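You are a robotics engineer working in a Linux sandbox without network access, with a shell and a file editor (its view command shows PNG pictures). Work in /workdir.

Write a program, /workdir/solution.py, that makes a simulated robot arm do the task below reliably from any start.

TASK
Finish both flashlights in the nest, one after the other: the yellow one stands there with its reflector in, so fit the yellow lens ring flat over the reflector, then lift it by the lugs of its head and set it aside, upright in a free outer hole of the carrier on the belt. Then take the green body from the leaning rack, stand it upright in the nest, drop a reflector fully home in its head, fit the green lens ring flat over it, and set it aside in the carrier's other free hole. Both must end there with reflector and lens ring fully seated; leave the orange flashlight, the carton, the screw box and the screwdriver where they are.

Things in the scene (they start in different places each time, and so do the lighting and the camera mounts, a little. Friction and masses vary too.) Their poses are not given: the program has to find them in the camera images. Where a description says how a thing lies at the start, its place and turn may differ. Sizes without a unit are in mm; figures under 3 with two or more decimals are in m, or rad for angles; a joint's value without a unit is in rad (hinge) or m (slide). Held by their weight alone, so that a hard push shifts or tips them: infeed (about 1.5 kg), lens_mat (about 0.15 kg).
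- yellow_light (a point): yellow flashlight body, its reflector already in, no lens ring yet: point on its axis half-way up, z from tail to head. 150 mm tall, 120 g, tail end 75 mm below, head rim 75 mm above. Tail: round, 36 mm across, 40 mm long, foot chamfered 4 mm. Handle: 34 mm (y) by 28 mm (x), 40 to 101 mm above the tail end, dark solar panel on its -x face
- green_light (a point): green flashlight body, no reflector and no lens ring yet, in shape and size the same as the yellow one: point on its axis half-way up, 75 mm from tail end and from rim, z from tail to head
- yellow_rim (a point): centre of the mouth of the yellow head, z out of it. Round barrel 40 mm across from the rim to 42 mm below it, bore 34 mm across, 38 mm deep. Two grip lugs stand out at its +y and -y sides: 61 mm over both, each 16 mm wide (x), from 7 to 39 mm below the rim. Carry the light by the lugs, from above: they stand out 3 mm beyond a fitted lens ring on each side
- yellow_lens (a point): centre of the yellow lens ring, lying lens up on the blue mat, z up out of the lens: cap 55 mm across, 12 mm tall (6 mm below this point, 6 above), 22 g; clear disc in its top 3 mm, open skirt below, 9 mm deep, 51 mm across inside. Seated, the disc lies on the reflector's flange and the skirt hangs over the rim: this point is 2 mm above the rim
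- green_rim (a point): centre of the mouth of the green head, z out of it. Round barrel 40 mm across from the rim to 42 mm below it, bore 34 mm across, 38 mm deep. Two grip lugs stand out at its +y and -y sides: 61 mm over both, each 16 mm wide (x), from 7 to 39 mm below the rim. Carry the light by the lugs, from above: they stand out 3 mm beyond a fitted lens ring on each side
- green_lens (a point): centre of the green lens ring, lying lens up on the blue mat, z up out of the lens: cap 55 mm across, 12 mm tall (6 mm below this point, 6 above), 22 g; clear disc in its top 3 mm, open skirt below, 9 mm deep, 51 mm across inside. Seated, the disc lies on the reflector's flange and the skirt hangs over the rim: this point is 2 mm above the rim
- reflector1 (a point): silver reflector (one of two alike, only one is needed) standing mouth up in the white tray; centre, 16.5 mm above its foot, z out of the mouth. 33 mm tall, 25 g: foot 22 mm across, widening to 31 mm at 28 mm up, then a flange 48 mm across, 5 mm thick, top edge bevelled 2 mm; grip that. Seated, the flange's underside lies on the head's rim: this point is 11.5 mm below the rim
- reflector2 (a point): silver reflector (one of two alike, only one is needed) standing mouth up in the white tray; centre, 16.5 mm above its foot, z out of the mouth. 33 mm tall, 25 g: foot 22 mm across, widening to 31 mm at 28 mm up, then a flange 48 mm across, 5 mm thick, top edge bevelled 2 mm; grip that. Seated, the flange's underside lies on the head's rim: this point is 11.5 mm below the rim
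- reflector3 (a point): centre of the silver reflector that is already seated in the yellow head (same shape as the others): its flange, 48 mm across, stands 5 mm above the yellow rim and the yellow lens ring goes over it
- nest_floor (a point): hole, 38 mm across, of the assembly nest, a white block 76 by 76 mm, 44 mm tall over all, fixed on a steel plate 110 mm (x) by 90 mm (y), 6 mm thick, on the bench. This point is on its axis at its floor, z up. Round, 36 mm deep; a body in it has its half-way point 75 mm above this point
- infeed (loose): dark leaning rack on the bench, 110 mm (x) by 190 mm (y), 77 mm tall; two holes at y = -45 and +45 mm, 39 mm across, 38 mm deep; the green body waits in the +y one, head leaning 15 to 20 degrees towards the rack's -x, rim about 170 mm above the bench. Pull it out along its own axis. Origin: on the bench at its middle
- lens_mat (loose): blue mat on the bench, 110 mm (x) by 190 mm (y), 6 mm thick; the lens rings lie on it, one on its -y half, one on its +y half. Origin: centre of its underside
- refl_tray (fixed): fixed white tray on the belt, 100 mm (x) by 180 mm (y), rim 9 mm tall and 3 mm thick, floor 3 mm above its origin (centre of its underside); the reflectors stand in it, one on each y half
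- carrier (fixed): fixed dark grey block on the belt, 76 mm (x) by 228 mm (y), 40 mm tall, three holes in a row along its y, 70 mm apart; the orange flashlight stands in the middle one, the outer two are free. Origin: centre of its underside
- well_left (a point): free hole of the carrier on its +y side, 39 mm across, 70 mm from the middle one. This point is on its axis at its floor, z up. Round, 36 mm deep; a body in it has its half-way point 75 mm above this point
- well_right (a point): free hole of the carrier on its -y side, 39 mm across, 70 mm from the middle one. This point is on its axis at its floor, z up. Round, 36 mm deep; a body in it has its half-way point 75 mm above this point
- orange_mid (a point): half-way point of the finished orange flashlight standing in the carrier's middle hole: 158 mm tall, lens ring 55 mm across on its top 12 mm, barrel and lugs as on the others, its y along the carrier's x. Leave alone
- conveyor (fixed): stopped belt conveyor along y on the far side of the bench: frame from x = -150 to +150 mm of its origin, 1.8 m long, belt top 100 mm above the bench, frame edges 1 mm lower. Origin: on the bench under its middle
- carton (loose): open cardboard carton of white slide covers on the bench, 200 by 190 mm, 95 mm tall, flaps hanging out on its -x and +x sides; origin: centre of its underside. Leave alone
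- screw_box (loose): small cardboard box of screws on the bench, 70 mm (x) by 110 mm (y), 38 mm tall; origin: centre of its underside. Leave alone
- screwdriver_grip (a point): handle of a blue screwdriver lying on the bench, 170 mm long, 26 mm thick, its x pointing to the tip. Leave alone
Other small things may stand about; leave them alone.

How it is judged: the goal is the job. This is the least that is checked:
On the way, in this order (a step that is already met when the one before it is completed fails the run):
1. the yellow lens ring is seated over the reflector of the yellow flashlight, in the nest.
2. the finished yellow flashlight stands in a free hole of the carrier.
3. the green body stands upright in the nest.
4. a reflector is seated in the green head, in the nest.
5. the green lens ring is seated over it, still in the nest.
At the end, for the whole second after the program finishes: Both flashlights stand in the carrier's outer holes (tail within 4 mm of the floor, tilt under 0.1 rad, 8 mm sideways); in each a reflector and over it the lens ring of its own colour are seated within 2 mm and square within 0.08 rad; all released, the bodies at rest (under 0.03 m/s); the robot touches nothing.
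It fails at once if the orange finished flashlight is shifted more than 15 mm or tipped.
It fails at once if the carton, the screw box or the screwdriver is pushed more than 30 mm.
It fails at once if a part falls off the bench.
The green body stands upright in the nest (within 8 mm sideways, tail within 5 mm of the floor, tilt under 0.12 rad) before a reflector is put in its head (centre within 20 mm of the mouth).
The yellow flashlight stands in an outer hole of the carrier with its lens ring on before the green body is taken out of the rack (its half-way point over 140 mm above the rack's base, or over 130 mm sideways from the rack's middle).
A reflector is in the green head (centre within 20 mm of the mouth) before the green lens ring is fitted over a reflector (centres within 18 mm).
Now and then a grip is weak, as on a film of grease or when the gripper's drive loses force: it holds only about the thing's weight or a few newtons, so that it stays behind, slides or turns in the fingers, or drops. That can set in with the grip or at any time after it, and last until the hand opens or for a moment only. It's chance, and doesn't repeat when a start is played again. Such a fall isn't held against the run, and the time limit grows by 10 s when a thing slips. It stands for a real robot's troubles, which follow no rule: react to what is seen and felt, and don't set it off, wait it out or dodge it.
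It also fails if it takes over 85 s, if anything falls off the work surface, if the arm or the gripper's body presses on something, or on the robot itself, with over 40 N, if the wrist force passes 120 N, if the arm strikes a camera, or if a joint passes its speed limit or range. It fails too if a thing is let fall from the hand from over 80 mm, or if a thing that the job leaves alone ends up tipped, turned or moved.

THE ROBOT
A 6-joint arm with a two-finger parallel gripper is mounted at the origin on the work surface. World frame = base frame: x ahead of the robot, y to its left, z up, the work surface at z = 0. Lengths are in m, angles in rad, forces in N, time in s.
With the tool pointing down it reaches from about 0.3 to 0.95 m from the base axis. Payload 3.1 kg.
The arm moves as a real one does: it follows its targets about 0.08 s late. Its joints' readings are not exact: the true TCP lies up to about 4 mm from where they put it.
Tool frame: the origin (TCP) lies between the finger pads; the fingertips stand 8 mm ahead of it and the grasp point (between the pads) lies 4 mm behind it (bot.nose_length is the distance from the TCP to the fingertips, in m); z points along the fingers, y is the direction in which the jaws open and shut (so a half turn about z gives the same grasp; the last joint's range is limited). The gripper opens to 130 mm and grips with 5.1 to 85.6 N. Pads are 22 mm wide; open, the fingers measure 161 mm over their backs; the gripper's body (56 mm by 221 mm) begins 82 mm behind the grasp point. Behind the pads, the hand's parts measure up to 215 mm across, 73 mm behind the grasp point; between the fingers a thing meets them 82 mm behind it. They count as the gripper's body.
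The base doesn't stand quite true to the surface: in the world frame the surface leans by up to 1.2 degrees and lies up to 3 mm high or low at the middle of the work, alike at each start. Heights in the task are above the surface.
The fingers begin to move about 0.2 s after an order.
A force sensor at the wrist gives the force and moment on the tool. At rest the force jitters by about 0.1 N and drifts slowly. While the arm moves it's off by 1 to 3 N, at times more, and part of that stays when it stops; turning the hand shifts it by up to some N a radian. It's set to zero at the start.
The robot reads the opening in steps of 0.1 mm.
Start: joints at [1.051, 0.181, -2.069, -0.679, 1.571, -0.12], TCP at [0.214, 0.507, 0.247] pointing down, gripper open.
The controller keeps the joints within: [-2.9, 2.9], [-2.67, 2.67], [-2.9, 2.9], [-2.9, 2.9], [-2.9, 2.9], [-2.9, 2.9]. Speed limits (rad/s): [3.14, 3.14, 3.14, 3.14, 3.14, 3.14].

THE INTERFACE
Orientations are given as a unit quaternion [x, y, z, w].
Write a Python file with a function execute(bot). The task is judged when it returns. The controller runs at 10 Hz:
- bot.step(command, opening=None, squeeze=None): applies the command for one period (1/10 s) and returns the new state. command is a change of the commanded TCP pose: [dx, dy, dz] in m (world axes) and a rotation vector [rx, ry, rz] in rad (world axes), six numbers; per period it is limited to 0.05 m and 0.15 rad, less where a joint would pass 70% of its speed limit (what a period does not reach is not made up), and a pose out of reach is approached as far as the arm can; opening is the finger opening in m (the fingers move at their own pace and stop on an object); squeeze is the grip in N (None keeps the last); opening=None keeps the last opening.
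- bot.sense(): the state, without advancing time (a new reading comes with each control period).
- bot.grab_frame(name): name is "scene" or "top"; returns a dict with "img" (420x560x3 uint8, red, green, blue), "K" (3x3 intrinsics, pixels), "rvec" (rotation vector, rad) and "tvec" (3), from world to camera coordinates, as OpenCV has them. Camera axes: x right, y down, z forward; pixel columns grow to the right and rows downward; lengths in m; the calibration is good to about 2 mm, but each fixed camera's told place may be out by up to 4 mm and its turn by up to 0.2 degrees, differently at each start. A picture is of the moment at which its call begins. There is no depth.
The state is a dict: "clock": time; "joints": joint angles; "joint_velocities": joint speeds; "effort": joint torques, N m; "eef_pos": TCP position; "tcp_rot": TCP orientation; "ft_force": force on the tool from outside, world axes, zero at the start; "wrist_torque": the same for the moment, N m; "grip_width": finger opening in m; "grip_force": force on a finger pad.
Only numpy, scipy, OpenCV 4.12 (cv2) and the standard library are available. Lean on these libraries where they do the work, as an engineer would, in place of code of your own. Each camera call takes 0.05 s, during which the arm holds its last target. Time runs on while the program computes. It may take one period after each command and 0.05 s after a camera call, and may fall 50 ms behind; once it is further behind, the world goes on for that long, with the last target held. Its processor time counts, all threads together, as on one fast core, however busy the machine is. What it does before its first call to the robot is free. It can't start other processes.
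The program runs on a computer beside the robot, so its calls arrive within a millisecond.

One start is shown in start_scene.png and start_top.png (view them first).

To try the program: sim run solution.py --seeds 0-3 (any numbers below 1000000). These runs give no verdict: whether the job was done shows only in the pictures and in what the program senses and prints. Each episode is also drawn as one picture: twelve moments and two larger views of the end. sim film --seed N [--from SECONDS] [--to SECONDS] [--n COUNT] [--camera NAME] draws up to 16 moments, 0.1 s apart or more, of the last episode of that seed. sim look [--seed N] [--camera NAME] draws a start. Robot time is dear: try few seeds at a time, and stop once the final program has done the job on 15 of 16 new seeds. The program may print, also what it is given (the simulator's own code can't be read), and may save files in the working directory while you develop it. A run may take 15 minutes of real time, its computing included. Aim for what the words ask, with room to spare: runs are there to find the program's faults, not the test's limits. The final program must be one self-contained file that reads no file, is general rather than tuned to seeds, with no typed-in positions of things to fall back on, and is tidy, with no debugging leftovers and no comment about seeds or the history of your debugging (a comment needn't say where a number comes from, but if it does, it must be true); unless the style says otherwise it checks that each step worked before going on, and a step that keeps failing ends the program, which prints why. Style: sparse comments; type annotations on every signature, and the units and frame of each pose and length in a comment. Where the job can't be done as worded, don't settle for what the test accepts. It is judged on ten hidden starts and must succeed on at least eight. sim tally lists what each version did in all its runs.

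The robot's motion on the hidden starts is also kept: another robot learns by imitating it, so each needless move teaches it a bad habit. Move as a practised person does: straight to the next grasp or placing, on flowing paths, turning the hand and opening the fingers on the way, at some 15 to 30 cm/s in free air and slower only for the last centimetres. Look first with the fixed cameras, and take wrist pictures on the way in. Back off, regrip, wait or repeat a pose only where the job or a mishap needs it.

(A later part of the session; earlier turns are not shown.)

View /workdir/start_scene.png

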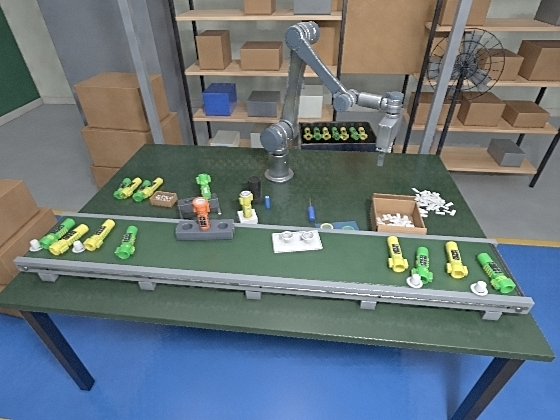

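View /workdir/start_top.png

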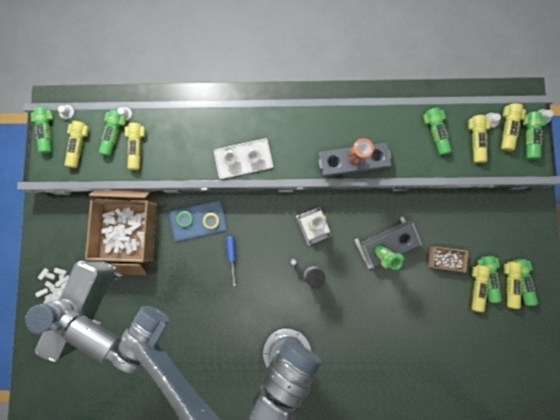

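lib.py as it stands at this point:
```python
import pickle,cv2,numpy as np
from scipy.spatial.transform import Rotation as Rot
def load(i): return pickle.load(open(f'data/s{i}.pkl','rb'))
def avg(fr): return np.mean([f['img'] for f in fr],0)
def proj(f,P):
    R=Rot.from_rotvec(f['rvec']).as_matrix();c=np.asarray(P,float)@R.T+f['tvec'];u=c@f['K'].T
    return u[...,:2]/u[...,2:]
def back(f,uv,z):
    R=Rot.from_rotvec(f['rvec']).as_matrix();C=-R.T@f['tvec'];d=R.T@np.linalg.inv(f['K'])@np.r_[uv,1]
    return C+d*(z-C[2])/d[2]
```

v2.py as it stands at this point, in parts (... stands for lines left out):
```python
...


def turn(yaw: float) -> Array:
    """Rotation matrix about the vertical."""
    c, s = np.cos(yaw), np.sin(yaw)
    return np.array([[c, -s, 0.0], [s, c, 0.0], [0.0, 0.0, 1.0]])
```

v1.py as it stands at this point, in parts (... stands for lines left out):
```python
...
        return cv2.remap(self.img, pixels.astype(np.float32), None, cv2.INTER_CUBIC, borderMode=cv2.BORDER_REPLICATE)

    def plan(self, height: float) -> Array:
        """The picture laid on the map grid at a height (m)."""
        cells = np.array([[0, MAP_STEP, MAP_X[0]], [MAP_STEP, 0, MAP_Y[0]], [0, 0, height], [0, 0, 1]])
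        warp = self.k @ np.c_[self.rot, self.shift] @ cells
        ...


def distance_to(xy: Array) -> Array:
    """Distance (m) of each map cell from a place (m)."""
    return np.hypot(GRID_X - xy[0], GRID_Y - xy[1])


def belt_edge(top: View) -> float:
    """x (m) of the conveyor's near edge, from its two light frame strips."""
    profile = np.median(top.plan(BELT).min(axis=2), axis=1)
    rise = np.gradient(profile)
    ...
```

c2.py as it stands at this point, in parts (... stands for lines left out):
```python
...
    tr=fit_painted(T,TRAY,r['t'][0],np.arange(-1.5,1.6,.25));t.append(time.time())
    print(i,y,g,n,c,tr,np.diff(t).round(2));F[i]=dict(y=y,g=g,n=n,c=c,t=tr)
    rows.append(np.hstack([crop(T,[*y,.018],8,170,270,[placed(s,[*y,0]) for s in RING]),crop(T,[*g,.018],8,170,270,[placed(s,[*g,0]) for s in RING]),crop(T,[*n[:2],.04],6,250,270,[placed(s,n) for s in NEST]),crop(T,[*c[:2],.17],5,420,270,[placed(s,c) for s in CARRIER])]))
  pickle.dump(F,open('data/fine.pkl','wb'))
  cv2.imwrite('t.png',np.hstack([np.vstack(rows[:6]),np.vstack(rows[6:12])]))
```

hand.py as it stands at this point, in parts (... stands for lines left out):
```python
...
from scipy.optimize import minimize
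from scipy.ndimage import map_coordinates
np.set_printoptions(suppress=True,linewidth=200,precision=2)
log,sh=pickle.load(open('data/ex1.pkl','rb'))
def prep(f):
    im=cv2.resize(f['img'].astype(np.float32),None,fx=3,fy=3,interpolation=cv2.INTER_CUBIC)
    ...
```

```bash
cd /workdir; cat > solution.py <<'E'
"""Finish two flashlights in the nest and stand them in the carrier.

Lengths are in m, angles in rad, forces in N. Unless a comment says otherwise, poses are in the
bench frame: the base frame tilted and lifted so that the bench top is z = 0.
"""
from __future__ import annotations

from dataclasses import dataclass
from typing import Any, Callable, Sequence

import cv2
import numpy as np
from scipy.optimize import least_squares
from scipy.spatial.transform import Rotation, Slerp
from scipy.special import expit

Array = np.ndarray
Solid = np.ndarray  # corner points (m) of a convex shape
cv2.setNumThreads(1)

BENCH_TILT = Rotation.from_rotvec([-0.0085, 0.0108, 0.0])  # bench to base frame, measured by touch
BENCH_LIFT = np.array([0.0, 0.0, 0.0019])  # m, bench origin in the base frame, measured by touch
UP = np.array([0.0, 0.0, 1.0])
PERIOD = 0.1  # s

# Heights above the bench, m.
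BELT = 0.100
RING_TOP = 0.018
FLANGE_TOP = 0.136
NEST_TOP, NEST_FLOOR = 0.044, 0.008
WELL_TOP, WELL_FLOOR = 0.140, 0.104
NEST_RIM = NEST_FLOOR + 0.150

BODY_LENGTH = 0.150  # m
HOLE_DEPTH = 0.036  # m
RACK_SLOPE, RACK_LEAN = np.radians(15.0), np.radians(19.3)  # the rack's holes; a body slumped in one
CAP_RADIUS, CAP_BEHIND = 0.0278, 0.292  # m, the wrist's round cap, on the tool axis behind the TCP

MAP_STEP = 0.003  # m per cell of the plan views
MAP_X = np.arange(0.18, 0.88, MAP_STEP)  # m, the part of the bench that is mapped
MAP_Y = np.arange(-0.60, 0.60, MAP_STEP)
GRID_X, GRID_Y = np.meshgrid(MAP_X, MAP_Y, indexing="ij")
WORK_AREA = np.abs(GRID_Y) < 0.49


class Failure(Exception):
    """The job cannot be completed."""


class Slipped(Exception):
    """The part is no longer between the fingers."""


# ---------------------------------------------------------------- shapes


def circle(radius: float, z: float = 0.0, n: int = 16) -> Solid:
    a = np.arange(n) * 2 * np.pi / n
    return np.c_[radius * np.cos(a), radius * np.sin(a), np.full(n, z)]


def cylinder(radius: float, z0: float, z1: float) -> Solid:
    return np.r_[circle(radius, z0), circle(radius, z1)]


def box(dx: float, dy: float, z0: float, z1: float) -> Solid:
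    return np.array([[x * dx / 2, y * dy / 2, z] for x in (-1, 1) for y in (-1, 1) for z in (z0, z1)])


def turn(yaw: float) -> Array:
    """Rotation matrix about the vertical."""
    c, s = np.cos(yaw), np.sin(yaw)
    return np.array([[c, -s, 0.0], [s, c, 0.0], [0.0, 0.0, 1.0]])


def leaning(angle: float) -> Array:
    """Rotation matrix that tips z towards -x."""
    return Rotation.from_rotvec([0.0, -angle, 0.0]).as_matrix()


def placed(points: Array, pose: Array) -> Array:
    """Points (m) moved to a plan pose (x, y in m and, if given, yaw)."""
    return points @ turn(pose[2] if len(pose) > 2 else 0.0).T + [pose[0], pose[1], 0.0]


# Drawings, back to front as seen from above; m, about each thing's own axis, z above the bench.
RING = [cylinder(0.0275, RING_TOP - 0.012, RING_TOP), circle(0.0275, RING_TOP), circle(0.018, RING_TOP)]
NEST = [box(0.110, 0.090, 0.0, 0.006), box(0.076, 0.076, 0.006, NEST_TOP), box(0.076, 0.076, NEST_TOP, NEST_TOP),
        cylinder(0.019, NEST_TOP, NEST_RIM), circle(0.024, NEST_RIM + 0.004), circle(0.015, NEST_RIM + 0.005)]
WELLS = np.array([[0.0, 0.070, 0.0], [0.0, -0.070, 0.0]])
CARRIER = [box(0.030, 0.228, WELL_TOP - 0.010, WELL_TOP - 0.002), box(0.076, 0.218, BELT, WELL_TOP),
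           box(0.076, 0.218, WELL_TOP, WELL_TOP), *(circle(0.0205, WELL_TOP) + well for well in WELLS),
           cylinder(0.019, WELL_TOP, 0.250), cylinder(0.0275, 0.250, 0.262), circle(0.018, 0.262)]
TRAY = [box(0.100, 0.180, BELT, BELT + 0.009)]
RACK_TOP = np.array([-0.012, 0.0, 0.067])
RACK = [box(0.110, 0.012, 0.0, 0.005) + [0.0, y, 0.0] for y in (-0.089, 0.089)] + [
    s @ leaning(RACK_SLOPE).T + RACK_TOP for s in (box(0.074, 0.184, -0.045, 0.0), box(0.074, 0.184, 0.0, 0.0),
                                                   box(0.074, 0.176, 0.0, 0.0), circle(0.0205) - [0.0, 0.045, 0.0])]
RACK_RIM = RACK_TOP + [0.0, 0.045, 0.0] - 0.019 * leaning(RACK_SLOPE)[:, 2] + 0.131 * leaning(RACK_LEAN)[:, 2]
# A body, in m from the centre of its rim.
LUGS = box(0.016, 0.061, -0.039, -0.007)
BODY = [cylinder(0.018, -0.112, -0.042), cylinder(0.020, -0.042, 0.0), LUGS, box(0.016, 0.061, -0.007, -0.007),
        circle(0.020), circle(0.0165)]


# ---------------------------------------------------------------- vision


class View:
    """A picture with its camera's pose in the bench frame."""

    def __init__(self, frames: Sequence[dict[str, Any]]) -> None:
        self.img = sum(f["img"].astype(np.float32) for f in frames) / len(frames)
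        to_camera = Rotation.from_rotvec(np.ravel(frames[0]["rvec"]))
        self.rot = (to_camera * BENCH_TILT).as_matrix()
        self.shift = to_camera.apply(BENCH_LIFT) + np.ravel(frames[0]["tvec"])  # m, camera frame
        self.k = np.array(frames[0]["K"], dtype=float)

    def project(self, points: Array) -> Array:
        """Pixels of points (m)."""
        h = (points @ self.rot.T + self.shift) @ self.k.T
        return h[..., :2] / h[..., 2:]

    def sample(self, points: Array) -> Array:
        """Colours at a 2-D array of points (m)."""
        return cv2.remap(self.img, self.project(points).astype(np.float32), None, cv2.INTER_CUBIC)

    def plan(self, height: float) -> Array:
        """The picture laid on the map grid at a height (m)."""
        cells = np.array([[0, MAP_STEP, MAP_X[0]], [MAP_STEP, 0, MAP_Y[0]], [0, 0, height], [0, 0, 1]])
        warp = self.k @ np.c_[self.rot, self.shift] @ cells
        return cv2.warpPerspective(self.img, warp, GRID_X.shape[::-1], flags=cv2.INTER_LINEAR | cv2.WARP_INVERSE_MAP)


def brightness(rgb: Array) -> Array:
    return rgb @ np.float32([0.299, 0.587, 0.114])


def yellowness(rgb: Array) -> Array:
    return np.minimum(rgb[..., 0], rgb[..., 1]) - rgb[..., 2]


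def greenness(rgb: Array) -> Array:
    return rgb[..., 1] - (rgb[..., 0] + rgb[..., 2]) / 2


def redness(rgb: Array) -> Array:
    return np.maximum(rgb[..., 0] - rgb[..., 1], 0)


def blueness(rgb: Array) -> Array:
    return rgb[..., 2] - rgb[..., 0]


def band_mean(plane: Array, inner: float, outer: float) -> Array:
    """Mean of a plan view between two radii (m) round each cell."""
    n = int(outer / MAP_STEP) + 1
    r = np.hypot(*np.mgrid[-n:n + 1, -n:n + 1]) * MAP_STEP
    kernel = ((r >= inner) & (r <= outer)).astype(np.float32)
    return cv2.filter2D(plane.astype(np.float32), -1, kernel / kernel.sum())


def distance_to(xy: Array) -> Array:
    """Distance (m) of each map cell from a place (m)."""
    return np.hypot(GRID_X - xy[0], GRID_Y - xy[1])


def peak(score: Array, allowed: Array, least: float, name: str) -> Array:
    """Place (x, y in m) of the best allowed cell."""
    score = np.where(allowed, score, -np.inf)
    i, j = np.unravel_index(np.argmax(score), score.shape)
    if score[i, j] < least:
        raise Failure(f"cannot find the {name}")
    return np.array([MAP_X[i], MAP_Y[j]])


def outline_distance(pixels: Array, corners: Array) -> Array:
    """Signed distance (px) of pixels from the convex hull of some corner pixels, negative inside."""
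    hull = cv2.convexHull(corners.astype(np.float32))[:, 0]
    side = np.roll(hull, -1, axis=0) - hull
    normal = side[:, ::-1] * np.float32([1, -1]) / (np.hypot(*side.T)[:, None] + 1e-9)
    return (normal @ pixels.T - (normal * hull).sum(axis=1)[:, None]).max(axis=0)


class Patch:
    """The pixels within a margin (px) of some solids, for comparing drawings with the picture."""

    def __init__(self, view: View, solids: Sequence[Solid], margin: float) -> None:
        corners = view.project(np.concatenate(solids))
        low = np.maximum(corners.min(axis=0) - margin, 0).astype(int)
        high = np.minimum(corners.max(axis=0) + margin + 1, view.img.shape[1::-1]).astype(int)
        pixels = np.mgrid[low[0]:high[0], low[1]:high[1]].reshape(2, -1).T
        near = pixels[outline_distance(pixels, corners) < margin]
        self.view, self.pixels, self.rgb = view, near.astype(np.float32), view.img[near[:, 1], near[:, 0]]
        self.luma = brightness(self.rgb)[:, None]
        self.across = (self.pixels - self.pixels.mean(axis=0)).T / 10

    def depth(self, solids: Sequence[Solid]) -> Array:
        """How far (px) each pixel lies inside each solid's outline."""
        return -np.array([outline_distance(self.pixels, self.view.project(s)) for s in solids])

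    def mismatch(self, solids: Sequence[Solid]) -> Array:
        """What the solids, painted back to front in their best flat colours, leave unexplained."""
        depth, left = self.depth(solids[::-1]), []
        for seen, blur in ((self.luma, 0.45), (self.rgb[:, ::2] - self.luma, 0.9)):  # colour is the more blurred
            cover = expit(depth / blur)
            free = np.cumprod(1 - cover, axis=0)
            basis = np.concatenate([cover[:1], cover[1:] * free[:-1], free[-1:], free[-1] * self.across]).astype(float)
            colours = np.linalg.solve(basis @ basis.T + 1e-3 * np.eye(len(basis)), basis @ seen)
            left.append((basis.T @ colours - seen).ravel())
        return np.concatenate(left)


def best_drawing(view: View, draw: Callable[[Array], list[Solid]], poses: Sequence[Array]) -> Array:
    patch = Patch(view, [s for pose in poses for s in draw(pose)], 2)
    return min(poses, key=lambda pose: np.abs(patch.mismatch(draw(pose))).sum())


def refine(view: View, draw: Callable[[Array], list[Solid]], start: Array) -> Array:
    """The plan pose (x, y in m and, if given, an angle) near start whose drawing fits the picture."""
    patch = Patch(view, draw(start), 3.5)
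    unit = np.array([0.001, 0.001, 0.02])[:len(start)]
    fit = least_squares(lambda u: patch.mismatch(draw(start + (u - 100) * unit)), np.full(len(start), 100.0),
                        diff_step=1e-3, loss="soft_l1", f_scale=10.0, xtol=4e-4, max_nfev=12)
    return start + (fit.x - 100) * unit


def drawing(solids: Sequence[Solid]) -> Callable[[Array], list[Solid]]:
    return lambda pose: [placed(s, pose) for s in solids]


def fit_pose(view: View, solids: Sequence[Solid], xy: Array, yaws: Array) -> Array:
    """Plan pose (x, y in m, yaw) of a thing near xy (m)."""
    return refine(view, drawing(solids), best_drawing(view, drawing(solids), [np.r_[xy[:2], yaw] for yaw in yaws]))


def find_belt_edge(top: View) -> float:
    """x (m) of the conveyor's near edge, from its two light frame strips."""
    rise = np.gradient(np.median(top.plan(BELT)[:, ::4, 2], axis=1))
    span = round(0.300 / MAP_STEP)
    return float(MAP_X[np.argmax(np.minimum(rise[:-span], -rise[span:]))])


def find_ring(top: View, colour: Callable[[Array], Array], allowed: Array, height: float = RING_TOP) -> Array:
    """Centre (x, y in m) of a lens ring whose top is at a height (m)."""
    tint = colour(top.plan(height))
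    score = band_mean(tint, 0.020, 0.027) - np.maximum(band_mean(tint, 0.0, 0.015), band_mean(tint, 0.032, 0.038))
    lifted = [s + (height - RING_TOP) * UP for s in RING]
    return refine(top, drawing(lifted), peak(score, allowed, 6.0, "lens ring"))


def find_nest(top: View, allowed: Array) -> Array:
    """Plan pose (x, y in m, yaw) of the nest."""
    plan = top.plan(NEST_TOP)
    white = plan[..., 2] - 6 * redness(plan)
    xy = peak(band_mean(white, 0.0, 0.040) - band_mean(plan[..., 2], 0.075, 0.090), allowed, 30.0, "nest")
    first = fit_pose(top, NEST, xy, np.arange(-0.75, 0.8, 0.25))
    crosswise = refine(top, drawing(NEST), first + [0.0, 0.0, np.pi / 2])
    return best_drawing(top, drawing(NEST), [first, crosswise])


def find_lug_yaw(top: View, rim: Array) -> float:
    """Yaw of the yellow body whose rim centre is at rim (m), from the lugs beside the reflector's flange."""
    patch = Patch(top, [cylinder(0.031, -0.042, 0.006) + rim], 2)
    tint = np.maximum(yellowness(patch.rgb), 0)
    trunk = patch.depth([s + rim for s in BODY[:2]]).max(axis=0)
    open_to_view = expit(-patch.depth([cylinder(0.024, 0.0, 0.004) + rim])[0] / 0.6)

    def likeness(yaw: float) -> float:
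        inside = np.maximum(trunk, patch.depth([LUGS @ turn(yaw).T + rim])[0])
        return float(np.corrcoef(expit(inside / 0.6) * open_to_view, tint)[0, 1])

    return float(max(np.radians(np.arange(-90, 90, 3)), key=likeness))


def find_carrier(top: View, allowed: Array) -> Array:
    """Plan pose (x, y in m, yaw) of the carrier, found by its orange flashlight."""
    tint = redness(top.plan(0.262))
    xy = peak(band_mean(tint, 0.019, 0.027) - band_mean(tint, 0.0, 0.014), allowed, 12.0, "carrier")
    return fit_pose(top, CARRIER, xy, np.arange(-0.6, 0.61, 0.12))


def find_tray(top: View, allowed: Array) -> Array:
    """Plan pose (x, y in m, yaw) of the reflector tray."""
    white = top.plan(BELT)[..., 2]
    xy = peak(band_mean(white, 0.0, 0.060) - band_mean(white, 0.100, 0.115), allowed, 25.0, "reflector tray")
    return fit_pose(top, TRAY, fit_pose(top, TRAY, xy, np.arange(-1.5, 1.6, 0.25)), np.arange(-1.5, 1.6, 0.1))


def find_green_body(top: View, allowed: Array) -> tuple[Array, Array]:
    """Rim centre (m) and rotation matrix of the green body in the rack."""
    plan = top.plan(RACK_RIM[2])
    tint = greenness(plan)
    near = distance_to(peak(band_mean(tint, 0.0, 0.024), allowed, 20.0, "green body")) < 0.04
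    lit = tint + plan[..., 1] / 2
    ridge = band_mean(lit, 0.016, 0.021) - (band_mean(lit, 0.0, 0.013) + band_mean(lit, 0.025, 0.030)) / 2
    xy = peak(ridge, near, 0.0, "green body's rim")
    about_rim = [s - RACK_RIM * [1, 1, 0] for s in RACK] + [s @ leaning(RACK_LEAN).T + RACK_RIM * UP for s in BODY]
    pose = fit_pose(top, about_rim, xy, np.arange(-0.9, 0.91, 0.15))
    lean = turn(pose[2]) @ leaning(RACK_LEAN)

    def head(p: Array) -> list[Solid]:
        return [s @ (lean @ turn(p[2])).T + [p[0], p[1], RACK_RIM[2]] for s in BODY]

    x, y, spin = refine(top, head, np.r_[pose[:2], 0.0])
    return np.array([x, y, RACK_RIM[2]]), lean @ turn(spin)


def flange_score(view: View, centre: Array) -> Array:
    """How well a reflector's two round edges show, on a 1 mm grid within 30 mm of centre (m)."""
    x, y = np.mgrid[-60:61, -60:61] * 0.001
    grey = cv2.GaussianBlur(brightness(view.sample(centre + np.dstack([x, y, 0 * x]))), (0, 0), 1.0)
    gx, gy = np.gradient(grey)
    size = np.hypot(gx, gy) + 1e-3
    u, v = np.mgrid[-28:29, -28:29].astype(np.float32)
    r = np.hypot(u, v) + 1e-3
    edges = sum(np.exp(-((r - radius) / 1.1) ** 2) / radius for radius in (15.5, 23.0)) / r ** 2
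    terms = ((gx * gx, u * u), (2 * gx * gy, u * v), (gy * gy, v * v))  # squared radial gradient
    return sum(cv2.filter2D(g / (size * (size + 2)), -1, k * edges) for g, k in terms)[30:-30, 30:-30]


def find_reflectors(views: Sequence[View], tray: Array) -> list[Array]:
    """Centres (x, y in m) of the two reflectors, first the one on which the views agree better."""
    def best(score: Array) -> Array:
        return (np.array(np.unravel_index(np.argmax(score), score.shape)) - 30) * 0.001

    found = []
    for side in (-0.045, 0.045):
        centre = placed(np.array([0.0, side, FLANGE_TOP]), tray)
        scores = [flange_score(view, centre) for view in views]
        found.append((np.linalg.norm(best(scores[0]) - best(scores[1])), centre[:2] + best(sum(scores))))
    return [xy for _, xy in sorted(found, key=lambda item: item[0])]


def cap_offset(top: View, cap: Array) -> Array | None:
    """Where the top camera sees the wrist cap, less where the joints put it at cap (m): x, y in m."""
    rays, radii = circle(1.0, n=48), np.arange(-0.016, 0.0161, 0.0005)
    colour = np.median(top.sample((cap + circle(0.010))[None])[0], axis=0)
    if blueness(colour) < 8:
        return None
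    shift = np.zeros(3)
    for reach in (0.012, 0.005, 0.003):
        profile = top.sample(cap + shift + rays[:, None] * (CAP_RADIUS + radii)[:, None])
        unlike = np.linalg.norm(profile - colour, axis=2)
        rise = np.gradient(np.minimum(unlike, 30.0) if reach > 0.01 else unlike, axis=1) * (np.abs(radii) < reach)
        weight = np.maximum(rise - 0.6 * rise.max(axis=1, keepdims=True), 0) + 1e-9
        edge = weight @ radii / weight.sum(axis=1)
        fit = least_squares(lambda p: rays[:, :2] @ p[:2] + p[2] - edge * 1000, np.zeros(3), loss="cauchy", f_scale=0.7)
        shift[:2] += fit.x[:2] / 1000
    return shift[:2] if np.median(np.abs(fit.fun)) < 1.0 and np.linalg.norm(shift) < 0.016 else None


class Scene:
    """Where things are, as the top camera sees them."""

    def __init__(self, top: View, side: View) -> None:
        self.belt_edge = find_belt_edge(top)  # m
        bench = WORK_AREA & (GRID_X < self.belt_edge - 0.02)
        belt = WORK_AREA & (np.abs(GRID_X - self.belt_edge - 0.15) < 0.11)
        low = top.plan(RING_TOP)
        on_mat = bench & (band_mean(blueness(low) > 15, 0.032, 0.040) > 0.3)
        self.rings = {"yellow": find_ring(top, yellowness, on_mat), "green": find_ring(top, greenness, on_mat)}
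        self.nest = find_nest(top, bench & (GRID_X < self.belt_edge - 0.04))[:2]
        self.lug_yaw = find_lug_yaw(top, np.r_[self.nest, NEST_RIM])
        self.rim, self.lean = find_green_body(top, bench & (distance_to(self.rings["green"]) > 0.08))
        self.carrier = find_carrier(top, belt)
        self.tray = find_tray(top, belt)
        middle = np.r_[self.carrier[:2], WELL_TOP]
        from_side = np.r_[refine(side, drawing(CARRIER), self.carrier)[:2], WELL_TOP]
        side.k[:2, 2] += side.project(from_side) - side.project(middle)  # make the two cameras agree
        self.reflectors = find_reflectors([top, side], self.tray)

        high = top.plan(0.095)
        self.ground = np.select(  # m, height of what stays put, on the map grid
            [GRID_X > self.belt_edge + 0.02, GRID_X > self.belt_edge, band_mean(redness(high) > 15, 0.0, 0.009) > 0.4,
             distance_to(self.rim + 0.03 * self.lean[:, 0] - 0.045 * self.lean[:, 1]) < 0.10,
             distance_to(self.nest) < 0.055, blueness(low) > 75],
            [WELL_TOP, BELT, 0.100, 0.080, NEST_TOP, 0.028], 0.0)
        self.standing = {  # x, y and top (m) of the loose parts
            "orange": np.r_[self.carrier[:2], 0.262], "nest": np.r_[self.nest, NEST_RIM + 0.008],
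            "rack": self.rim + 0.008 * UP, **{name: np.r_[xy, RING_TOP] for name, xy in self.rings.items()}}

    def obstacles(self, but: str = "") -> Array:
        """Points (m) on top of everything known, but one loose part."""
        ground = np.dstack([GRID_X, GRID_Y, self.ground])[::2, ::2].reshape(-1, 3)
        parts = [top + circle(r) for name, top in self.standing.items() if name != but for r in (0.0, 0.015, 0.029)]
        return np.concatenate([ground[ground[:, 2] > 0], *parts])
E
cat > motion.txt <<'E'


# ---------------------------------------------------------------- motion


@dataclass(frozen=True)
class Part:
    """How a part is held; lengths in m."""

    name: str
    width: float  # between the pads
    opening: float  # to pass over it
    squeeze: float  # N
    hang: float  # its lowest point below the TCP
    lead: float  # height above its seat at which it may first touch
    play: float  # height above its seat up to which a contact counts as seated


LENS = Part("lens ring", 0.055, 0.074, 20.0, 0.010, 0.009, 0.0035)
REFLECTOR = Part("reflector", 0.048, 0.072, 15.0, 0.033, 0.028, 0.0035)
LIGHT = Part("flashlight", 0.061, 0.082, 45.0, 0.120, HOLE_DEPTH, 0.022)
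LENS_GRIP = -0.002  # m, TCP above the ring's top
FLANGE_GRIP = 0.000  # m, TCP above the flange's top
LUG_GRIP = -0.030  # m, TCP above the rim
CRUISE, TURN_RATE = 0.28, 1.1  # m/s, rad/s


def unit(vector: Array) -> Array:
    return vector / np.linalg.norm(vector)


def upper_hull(x: Array, y: Array) -> list[int]:
    """Indices of the points that a string pulled over them would touch."""
    hull: list[int] = []
    for i in range(len(x)):
        while len(hull) > 1 and ((y[hull[-1]] - y[hull[-2]]) * (x[i] - x[hull[-2]])
                                 <= (y[i] - y[hull[-2]]) * (x[hull[-1]] - x[hull[-2]]) + 1e-9):
            hull.pop()
        hull.append(i)
    return hull


def route(corners: Array, hang: float, obstacles: Array) -> Array:
    """TCP waypoints (m) over the plan of some corners, arched so that hand and load clear the obstacles."""
    along = np.r_[0.0, np.cumsum(np.linalg.norm(np.diff(corners[:, :2], axis=0), axis=1) + 1e-6)]
    s = np.union1d(np.linspace(0.0, along[-1], 25), along)
    path = np.column_stack([np.interp(s, along, corners[:, i]) for i in range(3)])
    gap = np.hypot(path[:, :1] - obstacles[:, 0], path[:, 1:2] - obstacles[:, 1])
    below = np.select([gap < 0.032, gap < 0.065, gap < 0.125], [hang, min(hang, 0.033), -0.069], -np.inf)
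    clutter = np.minimum(0.15 + hang, np.minimum(corners[0, 2] + s, corners[-1, 2] + s[-1] - s))
    need = np.max([(obstacles[:, 2] + below).max(axis=1) + 0.022, clutter], axis=0)
    need[[0, -1]] = np.maximum(need[[0, -1]], corners[[0, -1], 2])
    hull = upper_hull(s, need)
    path[:, 2] = np.interp(s, s[hull], need[hull])
    return path


class Arm:
    """The robot, commanded in the bench frame."""

    def __init__(self, bot: Any) -> None:
        self.bot = bot
        self.read(bot.sense())
        self.target, self.target_rot = self.pos, self.rot  # m, commanded TCP pose
        self.held: Part | None = None
        self.sightings: list[tuple[Array, Array]] = []  # TCP place and the top camera's offset there, x, y in m

    def read(self, state: dict[str, Any]) -> None:
        self.pos = BENCH_TILT.inv().apply(state["eef_pos"] - BENCH_LIFT)  # m, TCP
        self.rot = BENCH_TILT.inv() * Rotation.from_quat(state["tcp_rot"])
        self.force = BENCH_TILT.inv().apply(state["ft_force"])
        self.width, self.grip, self.wrist = state["grip_width"], state["grip_force"], state["joints"][5]

    def step(self, pos: Array, rot: Rotation, opening: float | None = None, squeeze: float | None = None) -> None:
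        """Command a TCP pose (m) for one period."""
        move, twist = pos - self.target, (rot * self.target_rot.inv()).as_rotvec()
        self.target, self.target_rot = pos, rot
        self.read(self.bot.step(np.r_[BENCH_TILT.apply(move), BENCH_TILT.apply(twist)], opening, squeeze))
        self.move = move
        if self.held and self.width < self.held.width - 0.005:
            raise Slipped

    def view(self, camera: str, count: int = 1) -> View:
        return View([self.bot.grab_frame(camera) for _ in range(count)])

    def sight_hand(self) -> None:
        """Measure by how much the top camera and the joints disagree here."""
        offset = cap_offset(self.view("top"), self.pos - CAP_BEHIND * self.rot.apply(UP))
        if offset is not None:
            self.sightings.append((self.pos[:2], offset))

    def aim(self, seen: Array) -> Array:
        """The TCP reading (m) that puts the hand where the top camera shows a point (m)."""
        if not self.sightings:
            return seen
        places, offsets = map(np.array, zip(*self.sightings))
        weights = (np.sum((places - seen[:2]) ** 2, axis=1) + 0.06 ** 2) ** -2
        return seen - np.r_[np.average(offsets, axis=0, weights=weights), 0.0]

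    def facing(self, upright: Array, at: Array) -> Rotation:
        """The tool rotation for gripping a part with this rotation matrix at a place (m), with the least turn."""
        options = [Rotation.from_matrix(upright @ np.diag(d)) for d in ([1, -1, -1], [-1, 1, -1])]

        def cost(rot: Rotation) -> float:
            yaw = (rot * self.target_rot.inv()).as_rotvec()[2]
            swing = np.arctan2(at[1], at[0]) - np.arctan2(self.pos[1], self.pos[0])
            return abs(yaw) + 10 * (abs(self.wrist + swing - yaw) > 2.6)

        return min(options, key=cost)

    def give(self, rest: Array, axis: Array) -> Array:
        """A step (m) across axis that yields to the force beyond rest."""
        push = self.force - rest
        push -= axis * (push @ axis)
        size = np.linalg.norm(push) + 1e-9
        return push / size * np.clip((size - 1.5) * 0.00012, 0.0, 0.0012)

    def travel(self, seen: Array, rot: Rotation, obstacles: Array, leave: float, opening: float | None = None,
               via: Sequence[Array] = (), arrive: float = 0.0) -> None:
        """One flowing move to a seen point (m): out by leave (m) along the tool axis, over, and in along it.

        The hand is sighted on the way in. arrive (m/s) is the speed it still has at the end.
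        """
        out, back = -self.target_rot.apply(UP), -rot.apply(UP)
        start, goal = self.target, self.aim(seen)
        run_in = 0.030 if self.held else 0.050
        over = route(np.array([start + leave * out, *via, goal + run_in * back]),
                     self.held.hang if self.held else 0.008, obstacles)
        points = np.vstack([start, start + leave * out, over, goal + run_in * back, goal + 0.018 * back, goal])
        speeds = np.r_[0.12 if self.held else 0.2, np.full(len(over) + 1, CRUISE), 0.12, 0.055]
        spans = np.linalg.norm(np.diff(points, axis=0), axis=1) / speeds + 1e-6
        angle = (rot * self.target_rot.inv()).magnitude()
        spans[2:-3] *= max(1.0, angle / TURN_RATE / spans[2:-3].sum())
        times = np.r_[0.0, np.cumsum(spans)]
        end = times[-1]
        points, times = np.vstack([points, goal - arrive * back]), np.r_[times, end + 1.0]

        lags = np.linspace(-0.3, 0.3, 13)  # s, the window that rounds the corners and ramps the speed
        window = np.hanning(15)[1:-1] / np.hanning(15).sum()
        ticks = np.arange(-0.1, end + (0.0 if arrive else 0.25), PERIOD)
        path = np.column_stack([np.interp(ticks[:, None] + lags, times, points[:, i]) @ window for i in range(3)])
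        turned = np.clip(np.interp(ticks[:, None] + lags, times[[2, -5]], [0.0, 1.0]) @ window, 0.0, 1.0)
        rots = Slerp([0.0, 1.0], Rotation.concatenate([self.target_rot, rot]))(turned)

        nudge, wanted, rest, sighted = np.zeros(3), np.zeros(3), self.force, False
        for tick, point, point_rot in zip(ticks, path, rots):
            if self.held and tick < times[1]:
                nudge = nudge + self.give(rest, out)
            else:
                nudge = nudge + 0.6 * (wanted - nudge)
            self.step(point + nudge, point_rot, opening if tick > times[1] else None)
            if not sighted and tick > times[-3] - 0.05:
                self.sight_hand()
                wanted, sighted = self.aim(seen) - goal, True

    def resync(self) -> None:
        """At rest and touching nothing, the commanded pose is the measured one."""
        self.target, self.target_rot = self.pos, self.rot

    def close_on(self, part: Part) -> None:
        axis, rest = self.target_rot.apply(UP), self.force
        for tick in range(14):
            before = self.width
            self.step(self.target + self.give(rest, axis), self.target_rot, 0.0, part.squeeze)
            if tick >= 2 and before - self.width < 0.0005 and self.grip > 0:
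                break
        self.held = part

    def release(self, opening: float) -> None:
        """Open the fingers to a width (m)."""
        self.held, gripped = None, self.width
        for _ in range(8):
            self.step(self.target, self.target_rot, opening)
            if self.width > min(gripped + 0.004, opening - 0.002):
                break

    def lower(self, seat: float) -> bool:
        """Feel the held part down until the TCP is at height seat (m); False if it is stopped short."""
        part, rest, stalled = self.held, self.force, 0
        for _ in range(50):
            left, load = self.pos[2] - seat, self.force[2] - rest[2]
            if left < part.play and load > 3.0 or left < -0.004:
                return True
            stalled = stalled + 1 if load > 6.0 else 0
            if stalled > 4:
                return False
            ahead = self.target[2] - seat
            entering = part is LIGHT and ahead > part.lead - 0.006
            speed = 0.03 if entering else np.clip(4.0 * ahead, 0.015, 0.06)
            drop = np.clip(speed * PERIOD * (1 - max(load - 1.5, 0.0) / 8.0), -0.001, 0.006)
            if load > 3.0:
                drop = min(drop, 0.001)
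            self.step(self.target + self.give(rest, UP) - drop * UP, self.target_rot)
        return False

    def seat(self, height: float) -> None:
        """Seat the held part with the TCP at a height (m), trying round about if it does not go in."""
        part, centre = self.held, self.target[:2]
        for dx, dy in [(0, 0), *circle(0.004, n=6)[:, :2]]:
            if (dx, dy) != (0, 0):
                clear = height + part.lead + 0.003
                self.glide(np.r_[self.target[:2], clear])
                self.glide(np.r_[centre + [dx, dy], clear])
            if self.lower(height):
                return
        raise Failure(f"the {part.name} does not go in")

    def glide(self, goal: Array) -> None:
        """A short straight move to a TCP reading (m)."""
        start = self.target
        count = int(np.linalg.norm(goal - start) / 0.008) + 2
        for share in (1 - np.cos(np.linspace(0, np.pi, count + 1)[1:])) / 2:
            self.step(start + share * (goal - start), self.target_rot)


# ---------------------------------------------------------------- the job


class Job:
    def __init__(self, bot: Any) -> None:
        self.arm = Arm(bot)
        self.scene = Scene(self.arm.view("top", 2), self.arm.view("scene", 2))
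        self.arm.target = BENCH_TILT.inv().apply(np.array([0.214, 0.5065, 0.2467]) - BENCH_LIFT)
        q = bot.sense()["joints"]
        self.arm.target_rot = BENCH_TILT.inv() * Rotation.from_euler("xz", [np.pi, q[0] - q[5]])
        self.leave = 0.0

    def free_yaw(self, at: Array, part: Part, but: str, liked: float) -> float:
        """The yaw near liked at which fingers and hand have room with the TCP at a place (m)."""
        points = self.scene.obstacles(but) - at
        points = points[np.hypot(*points[:, :2].T) < 0.16]

        def room(yaw: float, half: Array, above: float) -> float:
            outside = np.abs(points[points[:, 2] > above] @ turn(yaw))[:, :2] - half
            return float(outside.max(axis=1).min(initial=1.0))

        def cost(yaw: float) -> float:
            fingers = room(yaw, np.array([0.012, part.opening / 2 + 0.016]), -0.010)
            hand = room(yaw, np.array([0.028, 0.111]), 0.060)
            return abs(yaw - liked) + 150 * (max(0.0, 0.012 - fingers) + max(0.0, 0.015 - hand))

        return min(liked + np.radians(np.arange(-90, 90, 5)), key=cost)

    def pick(self, part: Part, at: Array, upright: Array, but: str) -> None:
        arm = self.arm
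        arm.travel(at, arm.facing(upright, at), self.scene.obstacles(but), self.leave, part.opening)
        arm.close_on(part)
        self.scene.standing.pop(but, None)
        self.leave = 0.055 if part is LIGHT else 0.02

    def put(self, at: Array, yaw: float, but: str, via: Sequence[Array] = ()) -> None:
        arm, part = self.arm, self.arm.held
        arm.travel(at + (part.lead + 0.003) * UP, arm.facing(turn(yaw), at), self.scene.obstacles(but), self.leave,
                   via=via, arrive=0.03)
        arm.seat(at[2])
        arm.release(LIGHT.opening)
        self.leave = 0.06 if part is LIGHT else 0.025

    def fit_ring(self, colour: str, yaw: float) -> None:
        at = np.r_[self.scene.rings[colour], RING_TOP + LENS_GRIP]
        self.pick(LENS, at, turn(self.free_yaw(at, LENS, colour, yaw)), colour)
        self.put(np.r_[self.scene.nest, NEST_RIM + 0.008 + LENS_GRIP], yaw, "nest")

    def set_aside(self, colour: str, well: Array) -> None:
        arm, scene = self.arm, self.scene
        arm.glide(arm.aim(np.r_[scene.nest, NEST_RIM + LUG_GRIP]))
        arm.close_on(LIGHT)
        scene.standing.pop("nest")
        self.leave = 0.055
        at = well + (WELL_FLOOR + BODY_LENGTH + LUG_GRIP) * UP
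        way = unit(at[:2] - scene.nest)
        to_orange = scene.carrier[:2] - at[:2]
        via = [at - 0.08 * turn(scene.carrier[2])[:, 0]] if to_orange @ way < -0.015 else []
        self.put(at, scene.carrier[2] + np.pi / 2, "", via)
        scene.standing[colour + " light"] = np.r_[well[:2], 0.262]

    def run(self) -> None:
        arm, scene = self.arm, self.scene
        near, far = sorted(placed(WELLS, scene.carrier), key=lambda well: np.linalg.norm(well[:2] - scene.tray[:2]))
        across = scene.carrier[2] + np.pi / 2
        self.fit_ring("yellow", scene.lug_yaw)
        self.set_aside("yellow", far)
        self.pick(LIGHT, scene.rim + LUG_GRIP * scene.lean[:, 2], scene.lean, "rack")
        self.put(np.r_[scene.nest, NEST_RIM + LUG_GRIP], across, "nest")
        scene.standing["nest"] = np.r_[scene.nest, NEST_RIM + 0.008]
        self.pick(REFLECTOR, np.r_[scene.reflectors[0], FLANGE_TOP + FLANGE_GRIP], turn(across), "")
        self.put(np.r_[scene.nest, NEST_RIM + 0.005 + FLANGE_GRIP], across, "nest")
        self.fit_ring("green", across)
        self.set_aside("green", near)
        arm.glide(arm.target + 0.07 * UP)


def execute(bot: Any) -> None:
    try:
        Job(bot).run()
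    except (Failure, Slipped) as failure:
        print(f"stopped: {failure!r}")
E
cat motion.txt >> solution.py
cat > vt.py <<'E'
from lib import *
import time,solution as m
from solution import *
from c2 import crop
np.set_printoptions(precision=4,suppress=True,linewidth=200)
F=pickle.load(open('data/fine.pkl','rb'));rows=[]
for i in range(30):
    d=load(i);T=View(d['top'][:2]);t=time.time();s=Scene(T,View(d['scene'][:2]));t=time.time()-t;f=F[i]
    dd=lambda a,b:((a[:2]-b[:2])*1000).round(1)
    sp=np.degrees(Rotation.from_matrix(s.lean).as_euler('ZYZ'))
    print(i,round(t,2),dd(s.rings['yellow'],f['y']),dd(s.rings['green'],f['g']),dd(s.nest,f['n']),dd(s.carrier,f['c']),dd(s.tray,f['t']),round(np.degrees(s.lug_yaw)),s.rim,sp.round())
    rows.append(np.hstack([crop(T,s.rim,7,200,220,[b@s.lean.T+s.rim for b in BODY[3:5]]),crop(T,[*s.tray[:2],.136],5,300,220,[circle(.024,.136)+[*r,0] for r in s.reflectors])]))
cv2.imwrite('t.png',np.vstack([np.hstack(rows[i:i+4]) for i in range(0,28,4)]))
log,sh=pickle.load(open('data/ex1.pkl','rb'))
for s in sh:
    st=s['state'];p=BENCH_TILT.inv().apply(st['eef_pos']-BENCH_LIFT);R=BENCH_TILT.inv()*Rotation.from_quat(st['tcp_rot']);t=time.time()
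    o=cap_offset(View(s['top']),p-CAP_BEHIND*R.apply(UP));print(p,o,time.time()-t)
E
export OMP_NUM_THREADS=1 OPENBLAS_NUM_THREADS=1; python3 vt.py
```

View /workdir/t.png

```text
0 0.96 [-0.1 -0.1] [-0.5 -1.3] [-0.  0.] [ 0.1 -0.2] [-0.1 -0.1] -18 [ 0.3278 -0.2921  0.1723] [163.  19. 179.]
1 0.87 [-0.1 -0.2] [-0.1 -0.4] [ 0. -0.] [0.1 0.1] [-0.1  0.1] 57 [ 0.2958 -0.3007  0.1723] [177.  19. 179.]
2 0.92 [-0.1 -0.3] [-0.9 -1.9] [-0.1  0. ] [ 0.1 -0.5] [-0.1 -0.2] -36 [ 0.3549 -0.2166  0.1723] [152.  19. 174.]
3 0.88 [-0.1 -0.1] [ 1.  -0.5] [-0.   0.1] [-0.2 -0.2] [0. 0.] 30 [ 0.4153 -0.3185  0.1723] [ 176.   19. -180.]
4 0.87 [ 0.  -0.2] [ 0.1 -0.1] [-0.1 -0.1] [-0.1  0.1] [0.  0.1] -45 [ 0.394  -0.1307  0.1723] [166.  19. 179.]
5 0.88 [-0.1  0.1] [-0.1 -0.1] [0.1 0.3] [0. 0.] [-0.   0.1] 0 [0.3583 0.3518 0.1723] [-178.   19. -175.]
6 0.87 [0.  0.3] [0.2 0.4] [-0.1 -0. ] [-0.1 -0.3] [-0.2  0. ] 12 [0.352  0.378  0.1723] [-178.   19. -179.]
7 0.89 [-0.2 -0.2] [-0.4 -0.3] [-0.1  0. ] [-0.2 -0.1] [ 0.1 -0.1] -45 [ 0.3528 -0.2505  0.1723] [171.  19. 180.]
8 0.9 [-0.   0.2] [0.3 0.6] [-0.3 -0.1] [0.1 0.1] [ 0.1 -0.2] -15 [0.3902 0.3759 0.1723] [-173.   19. -178.]
9 0.91 [-0.   0.1] [-0.2 -0.1] [-0.   0.1] [ 0.2 -0.4] [-0.  -0.1] 24 [0.4303 0.2413 0.1723] [ 175.   19. -180.]
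10 0.85 [-0.  -0.2] [ 0.4 -0.2] [-0.  0.] [0.1 0.1] [0.  0.2] 3 [ 0.4123 -0.1797  0.1723] [169.  19. 179.]
11 0.88 [-0.   0.2] [0.1 0.2] [-0.  0.] [ 0.  -0.1] [-0.1 -0.2] -39 [0.3259 0.3544 0.1723] [ 156.   19. -176.]
12 0.92 [-0.1  0.4] [-0.4  1.1] [-0.4 -0.2] [0.1 0.7] [-0. -0.] -24 [0.3902 0.2441 0.1723] [ 167.   19. -180.]
13 0.9 [-0.2 -0.6] [-0.1  0.3] [ 0.1 -0. ] [ 0.1 -0.6] [ 0.1 -0. ] 3 [ 0.3853 -0.2224  0.1723] [159.  19. 176.]
14 0.87 [-0.2  0.2] [-0.4  0.6] [-0.1  0.1] [-0.4  0.3] [0.1 0. ] 36 [0.4005 0.4175 0.1723] [-177.   19. -176.]
15 0.99 [-0.2 -0.1] [-0.4 -0.1] [ 0.8 -0. ] [-0.1  0.2] [ 0.  -0.1] -6 [ 0.3856 -0.2602  0.1723] [-167.   19.  176.]
16 0.89 [-0.1 -0.1] [-0.2  0.1] [-0.3 -0.1] [-0.2  0.4] [ 0.  -0.1] -33 [ 0.4232 -0.2264  0.1723] [-179.   19.  179.]
17 0.88 [-0.1 -0.4] [-0.1 -0.9] [0.  0.1] [ 0.4 -0.5] [-0. -0.] 9 [ 0.3067 -0.3088  0.1723] [-172.   19.  174.]
18 0.9 [0.1 0.1] [0.2 0.2] [-0.1  0. ] [-0.1 -0.3] [-0.1  0. ] 6 [0.2987 0.3603 0.1723] [ 176.   19. -180.]
19 1.14 [-0.1  0.3] [-0.4 -5.5] [-0.  -0.1] [0.1 0.4] [-0.  0.] -6 [0.3078 0.3601 0.1723] [-152.   19. -173.]
20 0.9 [-0.   0.2] [0.1 0.7] [-0.4 -0. ] [0.  0.1] [ 0.  -0.2] 15 [0.3688 0.3553 0.1723] [-157.   19.  180.]
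21 0.94 [-0.1  0. ] [-0.6  0.4] [0.2 0. ] [-0.1  0.2] [0.  0.1] -39 [0.4122 0.4057 0.1723] [ 166.   19. -179.]
22 0.91 [-0.2  0.2] [-0.   0.1] [-0.  -0.1] [-0.2 -0.1] [0.2 0.2] 21 [0.4004 0.2833 0.1723] [ 165.   19. -176.]
23 0.91 [-0.1 -0.2] [-0.4 -0.2] [0.1 0. ] [-0.3  0.1] [ 0.1 -0.1] 9 [ 0.389  -0.3537  0.1723] [-178.   19. -180.]
24 0.94 [-0.2 -0.2] [-0.5 -1.2] [ 0.1 -0.1] [ 0.  -0.5] [0. 0.] -30 [ 0.4251 -0.2509  0.1723] [143.  19. 175.]
25 1.03 [-0.  -0.1] [-0.  -0.2] [0.3 0.1] [-0.   0.2] [ 0.2 -0.1] -12 [ 0.3223 -0.3025  0.1723] [-168.   19.  180.]
26 0.9 [-0.1 -0.2] [ 0.2 -0.1] [ 0. -0.] [ 0.1 -0.2] [-0.2 -0.1] 30 [ 0.3922 -0.2407  0.1723] [-175.   19. -179.]
27 0.87 [-0.2 -0.1] [-0.2 -0.3] [-0.  0.] [-0.2 -0.1] [ 0.2 -0.1] 9 [ 0.4132 -0.2076  0.1723] [-178.   19.  179.]
28 0.92 [-0.2  0.2] [-0.4  0.6] [0.  0.1] [-0.1  0.3] [-0.   0.1] -18 [0.3056 0.3095 0.1723] [-177.   19. -178.]
29 0.89 [-0.   0.1] [-0.3  0.1] [-0.  -0.1] [-0.3 -0.6] [-0.  -0.1] -6 [0.3285 0.3923 0.1723] [-178.   19. -176.]
[0.209  0.503  0.2466] [ 0.0052 -0.0021] 0.06775569915771484
[0.379  0.2177 0.0689] [ 0.0039 -0.0003] 0.015405654907226562
[ 0.4701 -0.0953  0.207 ] [0.003  0.0007] 0.01256418228149414
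[ 0.4702 -0.0952  0.2069] [0.0022 0.0021] 0.01601576805114746
[0.6292 0.1426 0.3407] [ 0.0015 -0.0003] 0.013171911239624023
[ 0.6835 -0.0954  0.1893] [0.0007 0.0014] 0.014126300811767578
```

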